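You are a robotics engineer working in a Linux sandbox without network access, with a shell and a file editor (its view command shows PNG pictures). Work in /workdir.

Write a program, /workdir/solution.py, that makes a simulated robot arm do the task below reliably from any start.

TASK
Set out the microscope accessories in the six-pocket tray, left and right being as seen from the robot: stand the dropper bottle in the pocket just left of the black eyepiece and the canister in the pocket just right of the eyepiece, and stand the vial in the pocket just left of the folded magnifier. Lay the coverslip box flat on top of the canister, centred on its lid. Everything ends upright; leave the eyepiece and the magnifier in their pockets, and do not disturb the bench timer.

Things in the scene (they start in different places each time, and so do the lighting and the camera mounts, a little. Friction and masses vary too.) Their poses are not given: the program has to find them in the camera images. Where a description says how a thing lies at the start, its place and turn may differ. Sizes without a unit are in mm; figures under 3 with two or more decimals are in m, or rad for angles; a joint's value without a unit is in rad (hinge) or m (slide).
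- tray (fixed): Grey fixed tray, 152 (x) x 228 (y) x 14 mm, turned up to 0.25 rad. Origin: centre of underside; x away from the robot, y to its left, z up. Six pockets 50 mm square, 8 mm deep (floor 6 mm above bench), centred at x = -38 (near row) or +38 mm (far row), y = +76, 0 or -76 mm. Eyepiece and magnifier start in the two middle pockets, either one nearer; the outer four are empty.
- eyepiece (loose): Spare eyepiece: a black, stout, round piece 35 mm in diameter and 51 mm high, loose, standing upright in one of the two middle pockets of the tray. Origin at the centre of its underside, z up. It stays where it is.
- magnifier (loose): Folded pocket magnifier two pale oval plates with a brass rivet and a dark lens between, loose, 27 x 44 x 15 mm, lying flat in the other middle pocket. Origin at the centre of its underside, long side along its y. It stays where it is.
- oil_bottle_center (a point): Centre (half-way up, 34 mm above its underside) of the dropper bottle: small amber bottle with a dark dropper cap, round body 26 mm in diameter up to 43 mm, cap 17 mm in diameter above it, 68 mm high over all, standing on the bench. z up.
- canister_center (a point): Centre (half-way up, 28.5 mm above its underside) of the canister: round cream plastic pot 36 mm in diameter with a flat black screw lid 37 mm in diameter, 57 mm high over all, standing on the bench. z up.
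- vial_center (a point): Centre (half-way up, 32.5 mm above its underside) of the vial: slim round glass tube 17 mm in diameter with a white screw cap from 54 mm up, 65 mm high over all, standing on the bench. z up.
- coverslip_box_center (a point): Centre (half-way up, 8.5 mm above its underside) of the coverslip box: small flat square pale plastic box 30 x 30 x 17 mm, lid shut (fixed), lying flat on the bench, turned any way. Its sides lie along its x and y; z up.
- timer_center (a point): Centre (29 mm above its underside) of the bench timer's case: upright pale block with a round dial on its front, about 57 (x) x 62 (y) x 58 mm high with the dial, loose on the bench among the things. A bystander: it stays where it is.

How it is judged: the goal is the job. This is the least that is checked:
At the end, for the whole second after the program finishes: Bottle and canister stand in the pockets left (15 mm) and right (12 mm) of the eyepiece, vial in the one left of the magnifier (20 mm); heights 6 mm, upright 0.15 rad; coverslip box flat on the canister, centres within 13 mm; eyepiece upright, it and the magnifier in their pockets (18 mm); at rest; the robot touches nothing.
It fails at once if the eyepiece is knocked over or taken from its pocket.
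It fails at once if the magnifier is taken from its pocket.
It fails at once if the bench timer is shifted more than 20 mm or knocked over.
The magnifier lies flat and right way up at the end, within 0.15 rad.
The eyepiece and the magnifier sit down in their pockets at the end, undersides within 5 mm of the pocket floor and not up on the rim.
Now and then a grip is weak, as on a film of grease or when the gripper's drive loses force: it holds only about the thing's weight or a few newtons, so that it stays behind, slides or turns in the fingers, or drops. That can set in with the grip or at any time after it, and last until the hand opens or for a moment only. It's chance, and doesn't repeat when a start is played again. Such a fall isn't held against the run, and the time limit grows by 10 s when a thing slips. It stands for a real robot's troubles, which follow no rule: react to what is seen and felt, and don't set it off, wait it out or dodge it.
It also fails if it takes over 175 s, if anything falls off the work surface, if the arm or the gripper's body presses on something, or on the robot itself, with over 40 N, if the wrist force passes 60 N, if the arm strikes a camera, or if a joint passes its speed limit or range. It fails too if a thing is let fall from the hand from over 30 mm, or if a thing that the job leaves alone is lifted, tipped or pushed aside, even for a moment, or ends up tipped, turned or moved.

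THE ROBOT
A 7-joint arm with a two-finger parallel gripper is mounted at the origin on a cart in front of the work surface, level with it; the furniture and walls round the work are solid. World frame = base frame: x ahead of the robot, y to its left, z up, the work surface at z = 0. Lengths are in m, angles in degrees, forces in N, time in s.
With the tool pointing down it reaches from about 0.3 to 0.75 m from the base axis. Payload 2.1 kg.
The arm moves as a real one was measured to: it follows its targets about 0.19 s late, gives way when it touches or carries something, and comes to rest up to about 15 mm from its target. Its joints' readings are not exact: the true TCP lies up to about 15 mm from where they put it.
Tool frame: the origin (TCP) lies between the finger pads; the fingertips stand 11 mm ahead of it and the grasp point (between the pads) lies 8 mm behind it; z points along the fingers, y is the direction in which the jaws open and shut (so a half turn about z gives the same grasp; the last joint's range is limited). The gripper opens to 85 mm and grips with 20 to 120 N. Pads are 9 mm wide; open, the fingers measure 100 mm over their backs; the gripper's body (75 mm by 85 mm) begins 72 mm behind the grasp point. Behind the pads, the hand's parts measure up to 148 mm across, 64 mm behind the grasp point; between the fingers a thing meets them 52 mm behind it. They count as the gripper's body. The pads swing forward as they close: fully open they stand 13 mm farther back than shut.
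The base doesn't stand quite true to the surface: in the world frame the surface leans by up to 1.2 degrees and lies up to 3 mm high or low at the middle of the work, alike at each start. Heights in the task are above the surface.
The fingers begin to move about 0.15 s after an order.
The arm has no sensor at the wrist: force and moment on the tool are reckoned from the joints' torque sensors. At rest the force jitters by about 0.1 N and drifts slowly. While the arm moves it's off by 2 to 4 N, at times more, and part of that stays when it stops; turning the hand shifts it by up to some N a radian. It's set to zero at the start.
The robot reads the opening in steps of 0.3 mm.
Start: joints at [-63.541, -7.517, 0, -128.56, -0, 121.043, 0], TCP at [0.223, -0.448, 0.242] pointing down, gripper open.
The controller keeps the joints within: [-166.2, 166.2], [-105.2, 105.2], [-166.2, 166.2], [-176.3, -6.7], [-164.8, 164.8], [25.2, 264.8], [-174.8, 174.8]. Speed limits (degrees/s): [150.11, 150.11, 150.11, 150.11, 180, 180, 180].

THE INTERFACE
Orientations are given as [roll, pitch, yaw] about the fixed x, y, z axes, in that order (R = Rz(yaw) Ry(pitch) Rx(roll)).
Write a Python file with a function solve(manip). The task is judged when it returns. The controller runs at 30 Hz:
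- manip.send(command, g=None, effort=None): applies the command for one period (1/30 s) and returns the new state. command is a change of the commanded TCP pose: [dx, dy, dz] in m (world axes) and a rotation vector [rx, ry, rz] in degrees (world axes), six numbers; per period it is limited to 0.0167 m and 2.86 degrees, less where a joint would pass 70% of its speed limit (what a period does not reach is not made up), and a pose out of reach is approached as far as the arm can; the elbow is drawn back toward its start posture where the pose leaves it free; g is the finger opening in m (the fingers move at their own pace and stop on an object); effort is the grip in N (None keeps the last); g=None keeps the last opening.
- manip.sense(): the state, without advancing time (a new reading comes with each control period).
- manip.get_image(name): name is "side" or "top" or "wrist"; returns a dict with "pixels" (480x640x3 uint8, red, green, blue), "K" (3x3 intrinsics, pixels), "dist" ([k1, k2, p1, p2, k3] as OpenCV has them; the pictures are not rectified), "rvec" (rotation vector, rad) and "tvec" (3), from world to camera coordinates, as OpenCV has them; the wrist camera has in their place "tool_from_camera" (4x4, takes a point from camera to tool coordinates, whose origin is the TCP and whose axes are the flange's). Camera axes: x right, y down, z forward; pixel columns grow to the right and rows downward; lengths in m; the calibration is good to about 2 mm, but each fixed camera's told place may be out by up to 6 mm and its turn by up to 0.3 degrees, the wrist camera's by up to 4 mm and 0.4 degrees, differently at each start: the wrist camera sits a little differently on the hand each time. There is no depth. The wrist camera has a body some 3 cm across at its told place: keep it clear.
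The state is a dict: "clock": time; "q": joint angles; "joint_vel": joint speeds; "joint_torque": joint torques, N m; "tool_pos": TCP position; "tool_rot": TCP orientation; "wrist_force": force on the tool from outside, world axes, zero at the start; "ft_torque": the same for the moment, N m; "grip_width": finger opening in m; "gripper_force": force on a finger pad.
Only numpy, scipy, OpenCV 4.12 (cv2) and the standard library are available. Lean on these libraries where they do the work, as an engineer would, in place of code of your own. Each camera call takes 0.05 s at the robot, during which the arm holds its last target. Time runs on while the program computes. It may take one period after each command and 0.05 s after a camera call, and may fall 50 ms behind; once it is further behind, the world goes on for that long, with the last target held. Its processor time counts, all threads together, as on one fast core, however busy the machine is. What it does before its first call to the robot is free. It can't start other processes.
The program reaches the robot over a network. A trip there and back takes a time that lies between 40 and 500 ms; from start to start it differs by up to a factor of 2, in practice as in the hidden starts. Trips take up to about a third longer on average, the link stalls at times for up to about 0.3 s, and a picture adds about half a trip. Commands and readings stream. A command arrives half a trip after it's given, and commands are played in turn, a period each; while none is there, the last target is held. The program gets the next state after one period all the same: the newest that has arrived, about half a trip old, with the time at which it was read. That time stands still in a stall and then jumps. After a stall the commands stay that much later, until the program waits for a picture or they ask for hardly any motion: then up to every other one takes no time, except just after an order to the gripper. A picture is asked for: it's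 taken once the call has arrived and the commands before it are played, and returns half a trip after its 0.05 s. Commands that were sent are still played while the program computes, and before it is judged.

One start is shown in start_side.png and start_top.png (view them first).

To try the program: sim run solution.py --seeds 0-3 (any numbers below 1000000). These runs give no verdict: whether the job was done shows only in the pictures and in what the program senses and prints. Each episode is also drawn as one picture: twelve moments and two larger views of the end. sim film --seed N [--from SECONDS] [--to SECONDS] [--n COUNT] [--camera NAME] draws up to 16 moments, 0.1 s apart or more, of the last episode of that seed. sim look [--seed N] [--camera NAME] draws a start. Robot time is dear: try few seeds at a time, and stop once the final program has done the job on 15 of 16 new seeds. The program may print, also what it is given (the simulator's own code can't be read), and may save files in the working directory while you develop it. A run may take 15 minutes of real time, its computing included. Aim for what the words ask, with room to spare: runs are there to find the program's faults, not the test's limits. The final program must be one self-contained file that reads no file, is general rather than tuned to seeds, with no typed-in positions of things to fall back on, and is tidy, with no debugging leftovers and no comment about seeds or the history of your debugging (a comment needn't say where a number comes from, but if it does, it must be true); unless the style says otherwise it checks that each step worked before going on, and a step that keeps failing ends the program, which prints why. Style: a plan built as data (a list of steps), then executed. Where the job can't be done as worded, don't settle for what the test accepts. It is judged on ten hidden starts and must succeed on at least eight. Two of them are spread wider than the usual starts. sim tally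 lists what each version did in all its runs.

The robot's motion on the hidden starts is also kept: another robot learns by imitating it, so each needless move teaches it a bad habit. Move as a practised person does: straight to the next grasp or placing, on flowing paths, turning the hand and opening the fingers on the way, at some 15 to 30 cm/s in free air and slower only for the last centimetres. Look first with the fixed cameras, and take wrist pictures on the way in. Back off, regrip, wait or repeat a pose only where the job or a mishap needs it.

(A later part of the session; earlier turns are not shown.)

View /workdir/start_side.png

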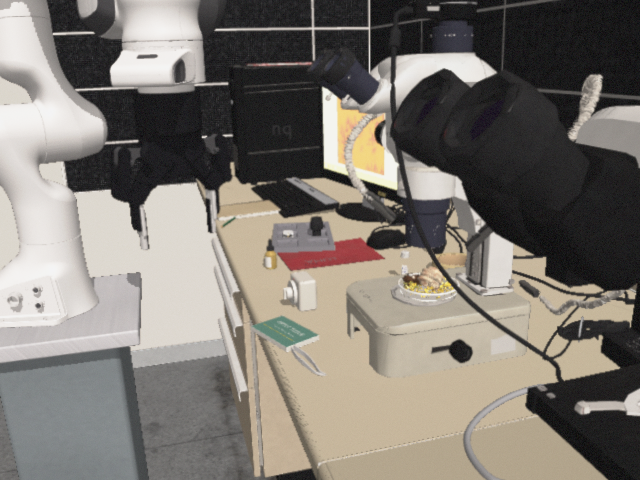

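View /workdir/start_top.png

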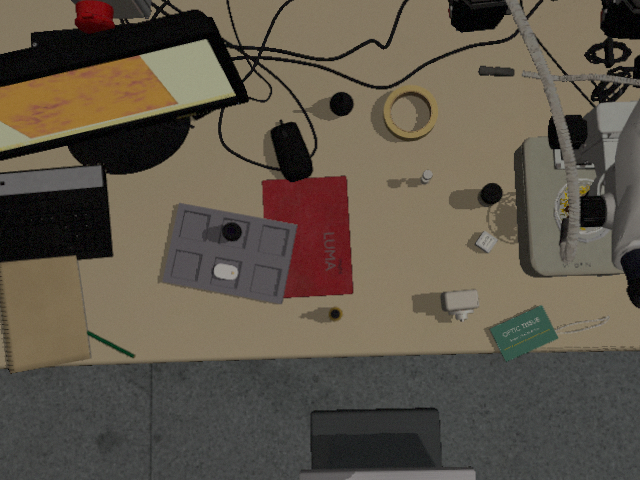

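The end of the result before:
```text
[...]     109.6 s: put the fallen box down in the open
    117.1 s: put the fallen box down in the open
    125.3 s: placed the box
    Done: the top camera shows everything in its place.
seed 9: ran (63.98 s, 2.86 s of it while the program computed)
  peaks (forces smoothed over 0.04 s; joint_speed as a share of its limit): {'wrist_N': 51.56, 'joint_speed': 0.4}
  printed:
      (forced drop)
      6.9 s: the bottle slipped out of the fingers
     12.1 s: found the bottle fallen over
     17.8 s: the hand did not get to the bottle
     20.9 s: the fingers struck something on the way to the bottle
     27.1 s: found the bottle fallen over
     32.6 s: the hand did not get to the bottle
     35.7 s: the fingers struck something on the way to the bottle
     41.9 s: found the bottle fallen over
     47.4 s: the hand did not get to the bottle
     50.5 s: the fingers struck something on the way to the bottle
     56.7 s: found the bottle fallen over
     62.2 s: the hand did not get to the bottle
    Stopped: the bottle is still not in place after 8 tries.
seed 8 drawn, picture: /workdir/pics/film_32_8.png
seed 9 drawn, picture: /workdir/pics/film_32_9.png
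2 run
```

```bash
cd /workdir && cat -n solution.py | sed -n 1,520p
```

```bash
cd /workdir && cat -n solution.py | sed -n 520,1100p
```

View /workdir/pics/film_32_9.png

```text
     1	"""Set out the microscope accessories in the six-pocket tray.
     2	
     3	The top camera finds everything and a plan of transfers is drawn up.  On the way in to each grasp
     4	and each placing one wrist picture ties the target to the hand, which cancels the errors of the
     5	joint readings and of the camera mounts.  Lengths are in m and angles in rad, except in the shape
     6	tables, which are in mm.  A hand pose is (x, y, z, yaw, lean): the hand points down, is leant about
     7	the axis of its jaws and is then turned about the vertical.
     8	"""
     9	from collections import Counter, deque
    10	from dataclasses import dataclass
    11	
    12	import cv2
    13	import numpy as np
    14	from scipy.interpolate import BSpline
    15	from scipy.signal import fftconvolve
    16	from scipy.spatial.transform import Rotation
    17	
    18	MM = 1e-3
    19	DT = 1 / 30
    20	UP = np.array([0.0, 0.0, 1.0])
    21	
    22	
    23	class Failure(Exception):
    24	    """The job cannot go on."""
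    25	
    26	
    27	class Mishap(Exception):
    28	    """A step went wrong in a way that another try may mend; `astray` names a thing whose place is now in doubt."""
    29	
    30	    def __init__(self, message, astray):
    31	        super().__init__(message)
    32	        self.astray = astray
    33	
    34	
    35	# ---------------------------------------------------------------- geometry
    36	
    37	def pose(position=(0, 0, 0), rotvec=(0, 0, 0)):
    38	    T = np.eye(4)
    39	    T[:3, :3] = cv2.Rodrigues(np.array(rotvec, float))[0]
    40	    T[:3, 3] = position
    41	    return T
    42	
    43	
    44	def apply(T, points):
    45	    return np.asarray(points, float) @ T[:3, :3].T + T[:3, 3]
    46	
    47	
    48	def heading(vector):
    49	    return np.arctan2(vector[1], vector[0])
    50	
    51	
    52	def hand_rotation(hand):
    53	    """Rz(yaw) Ry(lean) Rx(pi) for one hand pose or many."""
    54	    (c, cl), (s, sl) = np.cos(hand.T[3:]), np.sin(hand.T[3:])
    55	    return np.array([[c * cl, s * cl, -sl], [s, -c, 0 * c], [-c * sl, -s * sl, -cl]]).T
    56	
    57	
    58	def hand_frame(hand):
    59	    T = pose(hand[:3])
    60	    T[:3, :3] = hand_rotation(hand)
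    61	    return T
    62	
    63	
    64	def shifted(hand, offset):
    65	    return hand + np.r_[offset, 0, 0]
    66	
    67	
    68	def is_upright(frame):
    69	    return frame[2, 2] > 0.7
    70	
    71	
    72	def is_lying(frame):
    73	    return abs(frame[2, 2]) <= 0.7
    74	
    75	
    76	def rings(*profile):
    77	    """Points of a round body from its (radius, height) pairs in mm."""
    78	    a = np.linspace(0, 2 * np.pi, 40, endpoint=False)
    79	    return MM * np.vstack([np.c_[r * np.cos(a), r * np.sin(a), np.full_like(a, z)] for r, z in profile])
    80	
    81	
    82	def block(xs, ys, zs):
    83	    """Corners of a block from its bounds in mm."""
    84	    return MM * np.array([(x, y, z) for x in xs for y in ys for z in zs], float)
    85	
    86	
    87	@dataclass
    88	class Solid:
    89	    """A block or a cylinder to keep clear of, centred on its frame."""
    90	    frame: np.ndarray
    91	    half: np.ndarray
    92	    round: bool = False
    93	
    94	    def distance(self, points):
    95	        local = np.abs((points - self.frame[:3, 3]) @ self.frame[:3, :3])
    96	        if self.round:
    97	            local = np.stack([np.hypot(local[..., 0], local[..., 1]), 0 * local[..., 1], local[..., 2]], -1)
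    98	        gap = local - self.half
    99	        return np.linalg.norm(np.maximum(gap, 0), axis=-1) + np.minimum(gap.max(-1), 0)
   100	
   101	
   102	def standing(frame, size, round=False):
   103	    """The solid of the given size whose underside is centred on the frame."""
   104	    half = np.asarray(size) / 2
   105	    return Solid(frame @ pose(half[2] * UP), half, round)
   106	
   107	
   108	def keep_out(*bounds):
   109	    corners = block(*bounds)
   110	    return Solid(pose(corners.mean(0)), np.ptp(corners, axis=0) / 2)
   111	
   112	
   113	# ---------------------------------------------------------------- the things, the hand and the bench
   114	
   115	@dataclass(frozen=True)
   116	class Shape:
   117	    """A loose thing, with its origin at the centre of its underside."""
   118	    width: float
   119	    height: float
   120	    tip_height: float   # of the fingertips above the underside, when it is gripped standing
   121	    parts: tuple        # convex parts that show from above: (cue that sets it off from the bench, points)
   122	    flank: tuple = ()   # further parts that show when it lies on its side
   123	    round: bool = True
   124	
   125	    @property
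   126	    def hull(self):
   127	        r, h = self.width / 2 / MM, self.height / MM
   128	        return rings((r, 0), (r, h)) if self.round else block((-r, r), (-r, r), (0, h))
   129	
   130	    @property
   131	    def stand_off(self):
   132	        """How far back along the fingers a grasp is looked at from."""
   133	        return max(self.height + 20 * MM - self.tip_height, 50 * MM)
   134	
   135	    @property
   136	    def slack(self):
   137	        """How far it is reckoned to be able to slide down in a weak grip."""
   138	        return min(self.height - self.tip_height, 25 * MM)
   139	
   140	    @property
   141	    def parts_anywhere(self):
   142	        """The parts, with cues that also work against the grey tray."""
   143	        return tuple(("any" if cue == "grey" else cue, points) for cue, points in self.parts)
   144	
   145	    def parts_for(self, frame, on_grey):
   146	        parts = self.parts_anywhere if on_grey else self.parts
   147	        if is_upright(frame) or not self.flank:
   148	            return parts
   149	        return tuple(part for part in parts if part[0] != "amber") + self.flank if is_lying(frame) else self.flank
   150	
   151	    def centre(self, frame):
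   152	        return apply(frame, self.height / 2 * UP)
   153	
   154	    def solid(self, frame):
   155	        return standing(frame, [self.width, self.width, self.height], self.round)
   156	
   157	    def resting_frames(self):
   158	        """The ways it can rest on the ground, each with the place of its most telling part."""
   159	        turns = np.radians(np.arange(0, 360, 10))
   160	        frames = [pose(rotvec=turn * UP) for turn in turns[:1 if self.round else 9]]
   161	        frames += [pose(rotvec=turn * UP) @ pose(self.width / 2 * UP, [0, np.pi / 2, 0]) for turn in turns]
   162	        if self.round and self.height < 2 * self.width:
   163	            frames.append(pose(self.height * UP, [np.pi, 0, 0]))
   164	        return [(frame, apply(frame, self.parts[-1][1].mean(0))) for frame in frames]
   165	
   166	    def settled(self, frame):
   167	        """The frame in which it comes to rest on the bench when let go at `frame`."""
   168	        axis = frame[:3, 2] * [1, 1, 0] if is_lying(frame) else np.sign(frame[2, 2]) * UP
   169	        turn = Rotation.align_vectors(axis, frame[:3, 2])[0].as_rotvec()
   170	        frame = pose(self.centre(frame), turn) @ pose(-self.centre(frame)) @ frame
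   171	        return pose(-apply(frame, self.hull)[:, 2].min() * UP) @ frame
   172	
   173	
   174	SHAPES = {
   175	    "bottle": Shape(26 * MM, 68 * MM, 14 * MM,
   176	                    parts=(("dark", rings((8.4, 43), (8.4, 50.6))), ("dark", rings((3.3, 60), (3.3, 66), (2.5, 68))),
   177	                           ("amber", rings((13, 32), (13, 33)))),
   178	                    flank=(("any", rings((12, 0), (13, 2), (13, 33), (11, 38), (8, 41))),)),
   179	    "vial": Shape(17 * MM, 65 * MM, 24 * MM,
   180	                  parts=(("grey", rings((8.5, 54), (8.5, 64), (7.5, 65))), ("grey", rings((7.1, 0.5), (7.1, 28.5))))),
   181	    "canister": Shape(37 * MM, 57 * MM, 22 * MM, parts=(("dark", rings((18.5, 44), (18.5, 56), (18, 57))),),
   182	                      flank=(("any", rings((18, 0), (18, 44))),)),
   183	    "box": Shape(30 * MM, 17 * MM, 5 * MM, parts=(("grey", block((-14.9, 14.9), (-14.9, 14.9), (0, 17))),), round=False),
   184	}
   185	BOX_LABEL = block((-9, 9), (-9, 9), (17,))
   186	TRAY_SIZE = MM * np.array([152, 228, 14])
   187	TRAY_PARTS = (("grey", block((-76, 76), (-114, 114), (0, 14))),)
   188	ROW, COLUMN, POCKET_FLOOR = 38 * MM, 76 * MM, 6 * MM
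   189	LEFT, RIGHT = 1, -1
   190	
   191	# Room left to the bench's fixed furniture.
   192	FURNITURE = (
   193	    keep_out((485, 770), (-600, -255), (0, 70)),      # microscope base
   194	    keep_out((480, 630), (-600, -236), (160, 390)),   # gooseneck lamp, front
   195	    keep_out((630, 850), (-600, -205), (270, 420)),   # gooseneck lamp, back
   196	    keep_out((400, 630), (-600, -272), (340, 490)),   # microscope head
   197	    keep_out((685, 800), (115, 200), (0, 35)),        # mouse
   198	    keep_out((760, 1000), (200, 800), (0, 450)),      # monitor
   199	)
   200	MICROSCOPE_SIDE, GATE_X = -0.35, 0.28   # from beyond this y, the hand comes round the microscope at about this x
   201	REST_REACH, REST_HEIGHT = 0.29, 0.23    # where the hand leaves the top camera's view free
   202	SPARE_AREA = np.arange(0.45, 0.63, 0.04), np.arange(-0.12, 0.13, 0.04)
   203	
   204	GRIP = 30.0
   205	JAW_PLAY, WIDE_OPEN, EMPTY = 22 * MM, 85 * MM, 3 * MM
   206	FREE_SPEED, APPROACH_SPEED, TOUCH_SPEED = 0.28, 0.13, 0.018
   207	TURN_SPEED = 1.2
   208	ACCELERATION = 0.7
   209	CLEARANCE = 14 * MM
   210	DESCENT_DRIFT = -0.025, 0.024, 0   # outward and leftward, per length of descent, that the joint readings miss
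   211	TRIES, TIME_LIMIT = 8, 160
   212	
   213	
   214	def tip_ahead(opening):
   215	    """How far the fingertips stand ahead of the TCP; they swing on links 57 mm long."""
   216	    return MM * (11 - 0.935 * (56.9 - np.sqrt(57.1 ** 2 - (opening / MM / 2 - 5) ** 2)))
   217	
   218	
   219	def pad_parts(opening):
   220	    tip, y = tip_ahead(opening) / MM, opening / MM / 2
   221	    return [("dark", block((-4.4, 4.4), (s * y, s * (y + 1.4)), (tip - 44.5, tip))) for s in (-1, 1)]
   222	
   223	
   224	def hand_blocks(opening):
   225	    """Blocks that cover what the wrist camera sees of the hand."""
   226	    tip, y = tip_ahead(opening) / MM, opening / MM / 2
   227	    blocks = [block((-10, 22), (-45, 45), (-100, -78))]
   228	    for s in (-1, 1):
   229	        blocks.append(block((-6, 6), (s * (y - 1), s * (y + 11)), (tip - 48, tip + 1)))
   230	        blocks.append(np.vstack([block((-9, 14), (s * (y + 1), s * (y + 24)), (tip - 46,)),
   231	                                 block((-14, 16), (s * 15, s * 70), (-80,))]))
   232	    return blocks
   233	
   234	
   235	def hand_balls(opening):
   236	    """Balls (x, y, z, radius) that cover the hand, its camera and the arm's wrist."""
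   237	    tip, y = tip_ahead(opening) / MM, opening / MM / 2
   238	    balls = [(0, 0, -115, 45), (0, 0, -160, 45), (-66, -6, -160, 22), (48, 48, -205, 38),
   239	             (0, 0, -215, 50), (0, 0, -275, 50), (0, 0, -330, 50)]
   240	    for s in (-1, 1):
   241	        balls += [(0, s * (y + 3.5), tip - 5, 5), (0, s * (y + 4), tip - 17, 6.5), (0, s * (y + 6), tip - 32, 8),
   242	                  (0, s * (y + 12), tip - 52, 14), (0, s * (37 + y / 2), -72, 17), (0, s * 42, -95, 20)]
   243	    return MM * np.array(balls)
   244	
   245	
   246	def clearance(hands, balls, solids):
   247	    """For each hand pose, the least distance from the balls it carries to the solids."""
   248	    hands = np.atleast_2d(hands)
   249	    centres = hands[:, None, :3] + np.einsum("nij,bj->nbi", hand_rotation(hands), balls[:, :3])
   250	    return np.min([(solid.distance(centres) - balls[:, 3]).min(1) for solid in solids], axis=0)
   251	
   252	
   253	# ---------------------------------------------------------------- pictures
   254	
   255	def sample(image, pixels):
   256	    return cv2.remap(image, pixels.astype(np.float32), None, cv2.INTER_LINEAR, borderMode=cv2.BORDER_REPLICATE)
   257	
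   258	
   259	def ramp(x, low, high):
   260	    return np.clip((x - low) / (high - low), 0, 1).astype(np.float32)
   261	
   262	
   263	@dataclass
   264	class Fit:
   265	    frame: np.ndarray
   266	    support: float      # share of the visible outline that lies on an edge
   267	    spread: np.ndarray  # standard deviations of the position
   268	
   269	
   270	class View:
   271	    """A picture with its camera's pose.  Colour ratios are used, as shadows leave them alone."""
   272	
   273	    def __init__(self, image, frame=None):
   274	        self.K, self.dist = np.asarray(image["K"], float), np.asarray(image["dist"], float)
   275	        self.frame = np.linalg.inv(pose(image["tvec"], image["rvec"])) if frame is None else frame
   276	        rgb = cv2.GaussianBlur(np.asarray(image["pixels"], np.float32), (0, 0), 0.8)
   277	        self.value = cv2.max(cv2.max(rgb[..., 0], rgb[..., 1]), rgb[..., 2])
   278	        r, g, b = cv2.split(cv2.log(rgb + 8))
   279	        self.light, self.blue, self.red = cv2.log(self.value + 8), b - (r + g) / 2, r - g
   280	        self.cues = {"dark": -self.light / 1.2, "grey": self.blue / 0.12, "amber": -self.blue / 0.4}
   281	        self.hidden = np.zeros(self.value.shape, np.uint8)
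   282	
   283	    def project(self, points):
   284	        """The points' pixels, and how these change with the points."""
   285	        to_camera = np.linalg.inv(self.frame)
   286	        pixels, J = cv2.projectPoints(apply(to_camera, points), np.zeros(3), np.zeros(3), self.K, self.dist)
   287	        return pixels.reshape(-1, 2), J[:, 3:6].reshape(-1, 2, 3) @ to_camera[:3, :3]
   288	
   289	    def hide(self, points):
   290	        """Take no notice of edges behind the points' convex hull."""
   291	        local = apply(np.linalg.inv(self.frame), points)
   292	        pixels = (local / local[:, 2:]) @ self.K[:2].T
   293	        cv2.fillConvexPoly(self.hidden, cv2.convexHull(np.round(pixels).astype(np.int32)), 255)
   294	
   295	    def visible(self, pixels):
   296	        inside = (pixels > 4).all(1) & (pixels < np.array(self.value.shape[::-1]) - 5).all(1)
   297	        return inside & (sample(self.hidden, pixels[:, None])[:, 0] == 0)
   298	
   299	    def outline(self, parts, frame, count):
   300	        """For each part: its cue, points along its outline and their outward normals in the picture."""
   301	        outlines, cover = [], []
   302	        for cue, points in parts:
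   303	            points = apply(frame, points)
   304	            pixels = self.project(points)[0].astype(np.float32)
   305	            hull = cv2.convexHull(pixels, returnPoints=False).ravel()
   306	            following = np.roll(hull, -1)
   307	            side = pixels[following] - pixels[hull]
   308	            length = np.linalg.norm(side, axis=1) + 1e-9
   309	            along = np.r_[0, np.cumsum(length)]
   310	            at = (np.arange(count) + 0.5) / count * along[-1]
   311	            k = np.searchsorted(along, at) - 1
   312	            share = ((at - along[k]) / length[k])[:, None]
   313	            rim = points[hull[k]] * (1 - share) + points[following[k]] * share
   314	            normals = np.c_[side[k, 1], -side[k, 0]] / length[k, None]
   315	            bare = np.array([all(cv2.pointPolygonTest(c, tuple(p), True) < -2 for c in cover)
   316	                             for p in self.project(rim)[0]])
   317	            cover.append(pixels[hull])
   318	            if bare.any():
   319	                outlines.append((cue, rim[bare], normals[bare]))
   320	        return outlines
   321	
   322	    def contrast(self, cue, inner, outer):
   323	        """How much more of the cue there is at the inner pixels; the cue "any" takes a step either way."""
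   324	        if cue == "any":
   325	            return 2.5 * np.abs(self.contrast("dark", inner, outer)) + np.abs(self.contrast("grey", inner, outer))
   326	        return sample(self.cues[cue], inner) - sample(self.cues[cue], outer)
   327	
   328	    def search(self, parts, frame, radius, count, stride=2):
   329	        """The level shift, of up to `radius` pixels, that best lays the outline on the picture, and its score."""
   330	        steps = np.arange(-radius, radius + 1, stride)
   331	        shifts = np.stack(np.meshgrid(steps, steps), -1).reshape(-1, 2)
   332	        score, total = np.zeros(len(shifts)), 0
   333	        for cue, rim, normals in self.outline(parts, frame, count):
   334	            pixels, step = self.project(rim)[0][:, None] + shifts, 2.5 * normals[:, None]
   335	            contrast = self.contrast(cue, pixels - step, pixels + step)
   336	            score += (np.clip(contrast, -0.5, 1) * (sample(self.hidden, pixels) == 0)).sum(0)
   337	            total += len(rim)
   338	        J = self.project(apply(frame, parts[0][1].mean(0, keepdims=True)))[1][0]
   339	        return np.r_[np.linalg.solve(J[:, :2], shifts[np.argmax(score)]), 0], score.max() / total
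   340	
   341	    def edges(self, cue, pixels, normals, reach):
   342	        """Distance along each normal to the strongest edge of the right sense, and its weight."""
   343	        s = np.arange(-reach - 1.5, reach + 1.6, 0.5)
   344	        line = pixels[:, None] + s[:, None] * normals[:, None]
   345	        if cue == "dark":
   346	            profile = sample(self.value, line)
   347	            drop = 1.3 * (profile[:, 4:] - profile[:, :-4]) / (profile.max(1, keepdims=True) + 10)
   348	        else:
   349	            drop = self.contrast(cue, line[:, :-4], line[:, 4:])
   350	        s = s[2:-2]
   351	        best, peak = drop.argmax(1), drop.max(1)
   352	        crest = np.maximum(drop - 0.6 * peak[:, None], 0) * (np.abs(s - s[best, None]) <= 1.5) + 1e-9
   353	        weight = np.clip(peak / 0.3 - 0.5, 0, 1) * (best > 0) * (best < len(s) - 1)
   354	        return (crest * s).sum(1) / crest.sum(1), weight
   355	
   356	    def fit(self, parts, frame, sigma, radius=0, count=60, reaches=(6, 4, 3, 2), pivot=(0, 0, 0)):
   357	        """Fit the parts' outline to the picture; `sigma` is the doubt in the frame's place and turn."""
   358	        prior, moved = np.diag(1 / np.square(sigma)), np.zeros(6)
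   359	        if radius:
   360	            moved[:3] = self.search(parts, frame, radius, count)[0]
   361	            frame = pose(moved[:3]) @ frame
   362	        for reach in reaches:
   363	            centre, rows = apply(frame, pivot), []
   364	            for cue, rim, normals in self.outline(parts, frame, count):
   365	                pixels, J = self.project(rim)
   366	                offset, weight = self.edges(cue, pixels, normals, reach)
   367	                J = np.einsum("ij,ijk->ik", normals, J)
   368	                rows.append(np.c_[J, np.cross(rim - centre, J), offset, weight][self.visible(pixels)])
   369	            rows = np.vstack(rows)
   370	            if len(rows) < min(count / 3, 20):
   371	                return Fit(frame, 0.0, np.array(sigma[:3]))
   372	            J, offset, weight, step = rows[:, :6], rows[:, 6], rows[:, 7], np.zeros(6)
   373	            for _ in range(4):
   374	                robust = weight / (1 + (3 * (offset - J @ step) / reach) ** 2) ** 2
   375	                information = J.T @ (J * robust[:, None]) + prior
   376	                step = np.linalg.solve(information, J.T @ (robust * offset) - prior @ moved)
   377	            moved += step
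   378	            frame = pose(centre + step[:3], step[3:]) @ pose(-centre) @ frame
   379	        support = np.mean((weight > 0.5) & (np.abs(offset - J @ step) < 1.2))
   380	        return Fit(frame, support, np.sqrt(np.diag(np.linalg.inv(information))[:3]))
   381	
   382	    def shows_print(self, corners):
   383	        """Whether there are fine dark marks in the area."""
   384	        area = np.zeros_like(self.hidden)
   385	        cv2.fillConvexPoly(area, cv2.convexHull(np.round(self.project(corners)[0]).astype(np.int32)), 1)
   386	        marks = cv2.morphologyEx(self.light, cv2.MORPH_BLACKHAT, np.ones((5, 5)))
   387	        return np.mean(marks[area > 0] > 0.15) > 0.05
   388	
   389	
   390	class BenchMap:
   391	    """The top picture laid flat on a grid over the bench, with colours relative to the bench's."""
   392	    CELL, HEIGHT = 2 * MM, 30 * MM
   393	
   394	    def __init__(self, view):
   395	        self.view = view
   396	        x, y = np.meshgrid(np.arange(0.34, 0.82, self.CELL), np.arange(-0.30, 0.56, self.CELL), indexing="ij")
   397	        self.points = np.stack([x, y, np.full_like(x, self.HEIGHT)], -1)
   398	        grid = np.array([[0, self.CELL, x[0, 0]], [self.CELL, 0, y[0, 0]], [0, 0, self.HEIGHT], [0, 0, 1]])
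   399	        to_grid = np.linalg.inv((np.linalg.inv(view.frame) @ grid)[:3])
   400	        pixels = cv2.initUndistortRectifyMap(view.K, view.dist, to_grid, np.eye(3), x.shape[::-1], cv2.CV_32FC2)[0]
   401	        self.open = (x > 0.375) & (y > -0.255) & (np.hypot(x, y) < 0.79)
   402	        light, blue, red = (sample(c, pixels) for c in (view.light, view.blue, view.red))
   403	        bare = self.open & (y < 0.05)
   404	        self.light, self.blue, self.red = (c - np.median(c[bare]) for c in (light, blue, red))
   405	        self.pale = ramp(self.blue, 0.04, 0.11) * ramp(self.light, -1.2, -0.9) * ramp(np.abs(self.red), 0.35, 0.25)
   406	        self.amber = ramp(-self.blue, 0.1, 0.35) * ramp(self.red, 0.6, 0.45)
   407	        self.dark = ramp(-self.light, 0.5, 1.1)
   408	
   409	    def mean(self, layer, size, inside):
   410	        """The layer's mean over the region `inside(x, y)`, in mm, around every cell."""
   411	        steps = np.arange(-size // 2, size // 2 + 1) * self.CELL / MM
   412	        kernel = inside(*np.meshgrid(steps, steps, indexing="ij")).astype(np.float32)
   413	        return fftconvolve(layer, kernel / kernel.sum(), "same")
   414	
   415	    def ring(self, layer, inner, outer):
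   416	        return self.mean(layer, outer + outer % 2, lambda x, y: (np.hypot(x, y) >= inner) & (np.hypot(x, y) <= outer))
   417	
   418	    def foot(self, points, height):
   419	        """Where on the bench the things stand that are seen at the map's points and are that high."""
   420	        eye = self.view.frame[:3, 3]
   421	        return (eye + (points - eye) * (height - eye[2]) / (self.HEIGHT - eye[2])) * [1, 1, 0]
   422	
   423	    def covered_by(self, points, margin):
   424	        """The cells that the points' convex hull hides from the camera."""
   425	        eye = self.view.frame[:3, 3]
   426	        flat = eye + (points - eye) * (self.HEIGHT - eye[2]) / (points[:, 2:] - eye[2])
   427	        hull = cv2.convexHull(np.round((flat - self.points[0, 0])[:, [1, 0]] / self.CELL).astype(np.int32))
   428	        cells = cv2.fillConvexPoly(np.zeros(self.open.shape, np.uint8), hull, 1)
   429	        return cv2.polylines(cells, [hull], True, 1, max(1, round(2 * margin / self.CELL))) > 0
   430	
   431	    def peak(self, score):
   432	        cell = np.unravel_index(np.argmax(np.where(self.open, score, -1)), score.shape)
   433	        return score[cell], self.points[cell]
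   434	
   435	    def claim(self, region):
   436	        self.open &= ~region
   437	        self.pale[region] = self.dark[region] = 0
   438	
   439	    def take(self, name, score, least, radius):
   440	        """The best match's point and the pale cells around it, which are then taken off the map."""
   441	        best, point = self.peak(score)
   442	        if best < least:
   443	            raise Failure(f"the {name} is not to be seen on the bench")
   444	        near = np.linalg.norm(self.points - point, axis=-1) < radius
   445	        pale = self.points[near & (self.pale > 0.5)]
   446	        self.claim(near)
   447	        return point, pale
   448	
   449	    def take_tray(self):
   450	        def match(turn):
   451	            def beyond(x, y):
   452	                return np.maximum(np.abs(x * np.cos(turn) + y * np.sin(turn)) - 76,
   453	                                  np.abs(y * np.cos(turn) - x * np.sin(turn)) - 114)
   454	            return self.peak(self.mean(self.pale, 150, lambda x, y: beyond(x, y) < 0)
   455	                             - 0.3 * self.mean(self.pale, 150, lambda x, y: np.abs(beyond(x, y) - 5) < 5))
   456	
   457	        (_, point), turn = max(((match(turn), turn) for turn in np.radians(np.arange(-25, 26, 5))),
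   458	                               key=lambda found: found[0][0])
   459	        fit = self.view.fit(TRAY_PARTS, pose(self.foot(point, TRAY_SIZE[2]), turn * UP),
   460	                            [0.01, 0.01, 1e-4, 1e-4, 1e-4, 0.1], count=160)
   461	        if fit.support < 0.5:
   462	            raise Failure("the tray is not to be seen on the bench")
   463	        self.claim(standing(fit.frame, TRAY_SIZE).distance(self.foot(self.points, TRAY_SIZE[2])) < 5 * MM)
   464	        return fit.frame
   465	
   466	
   467	def footprint(points):
   468	    """Frame and sides of the least rectangle round the points."""
   469	    centre, sides, angle = cv2.minAreaRect((points[:, :2] / MM).astype(np.float32))
   470	    return pose(MM * np.r_[centre, 0], np.radians(angle) * UP), MM * np.array(sides)
   471	
   472	
   473	class Scene:
   474	    """Where everything is, in the top camera's reckoning."""
   475	
   476	    def __init__(self, view):
   477	        bench = self.first_map = BenchMap(view)
   478	        self.tray = bench.take_tray()
   479	        middles = [view.project(apply(self.tray, rings((7, 14)) + [side * ROW, 0, 0]))[0] for side in (-1, 1)]
   480	        near, far = (sample(view.value, pixels[:, None]).mean() for pixels in middles)
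   481	        if min(near, far) > 0.6 * max(near, far):
   482	            raise Failure("the eyepiece cannot be told from the magnifier")
   483	        self.rows = {"eyepiece": -ROW, "magnifier": ROW} if near < far else {"eyepiece": ROW, "magnifier": -ROW}
   484	
   485	        ring, self.things = bench.ring, {}
   486	        point, _ = bench.take("canister", ring(bench.dark, 0, 16) - ring(bench.dark, 22, 28), 0.4, 24 * MM)
   487	        self.things["canister"] = pose(bench.foot(point, 52 * MM))
   488	        score = np.minimum(ring(bench.amber, 6, 14) - ring(bench.amber, 19, 25), ring(bench.dark, 0, 7) + 0.2)
   489	        point, _ = bench.take("bottle", score, 0.15, 18 * MM)
   490	        self.things["bottle"] = pose(bench.foot(point, 42 * MM))
   491	        _, cells = bench.take("timer", ring(bench.pale, 0, 24) - ring(bench.pale, 46, 52), 0.4, 42 * MM)
   492	        timer, sides = footprint(bench.foot(cells, 40 * MM))
   493	        _, cells = bench.take("box", ring(bench.pale, 0, 15) - ring(bench.pale, 24, 30), 0.4, 25 * MM)
   494	        self.things["box"] = footprint(bench.foot(cells, 12 * MM))[0]
   495	        score = ring(bench.pale * ramp(bench.light, -0.8, 0.1), 0, 8) - ring(bench.pale, 17, 23)
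   496	        point, _ = bench.take("vial", score, 0.2, 15 * MM)
   497	        self.things["vial"] = pose(bench.foot(point, 60 * MM))
   498	        for name, frame in self.things.items():
   499	            sigma = [4 * MM, 4 * MM, 1e-4, 1e-4, 1e-4, 1e-4 if SHAPES[name].round else 0.2]
   500	            self.things[name] = view.fit(SHAPES[name].parts, frame, sigma, count=32, reaches=(2, 2)).frame
   501	
   502	        self.first_places = dict(self.things)
   503	        self.bystanders = {"tray": standing(self.tray, TRAY_SIZE),
   504	                           "timer": standing(timer, np.r_[sides + 4 * MM, 58 * MM]),
   505	                           "eyepiece": standing(self.pocket("eyepiece", 0), MM * np.array([45, 45, 51]), round=True),
   506	                           "magnifier": standing(self.pocket("magnifier", 0), MM * np.array([40, 48, 15]))}
   507	
   508	    def pocket(self, beside, side):
   509	        """The frame of a pocket's floor."""
   510	        return self.tray @ pose([self.rows[beside], side * COLUMN, POCKET_FLOOR])
   511	
   512	    def solids(self, but=()):
   513	        solids = {name: SHAPES[name].solid(frame) for name, frame in self.things.items()} | self.bystanders
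   514	        return [solid for name, solid in solids.items() if name not in but]
   515	
   516	    def goal(self, step):
   517	        """Where the centre of the thing's underside belongs."""
   518	        if step.on == "tray":
   519	            return self.pocket(step.beside, step.side)[:3, 3]
   520	        return apply(self.things[step.on], SHAPES[step.on].height * UP)
```

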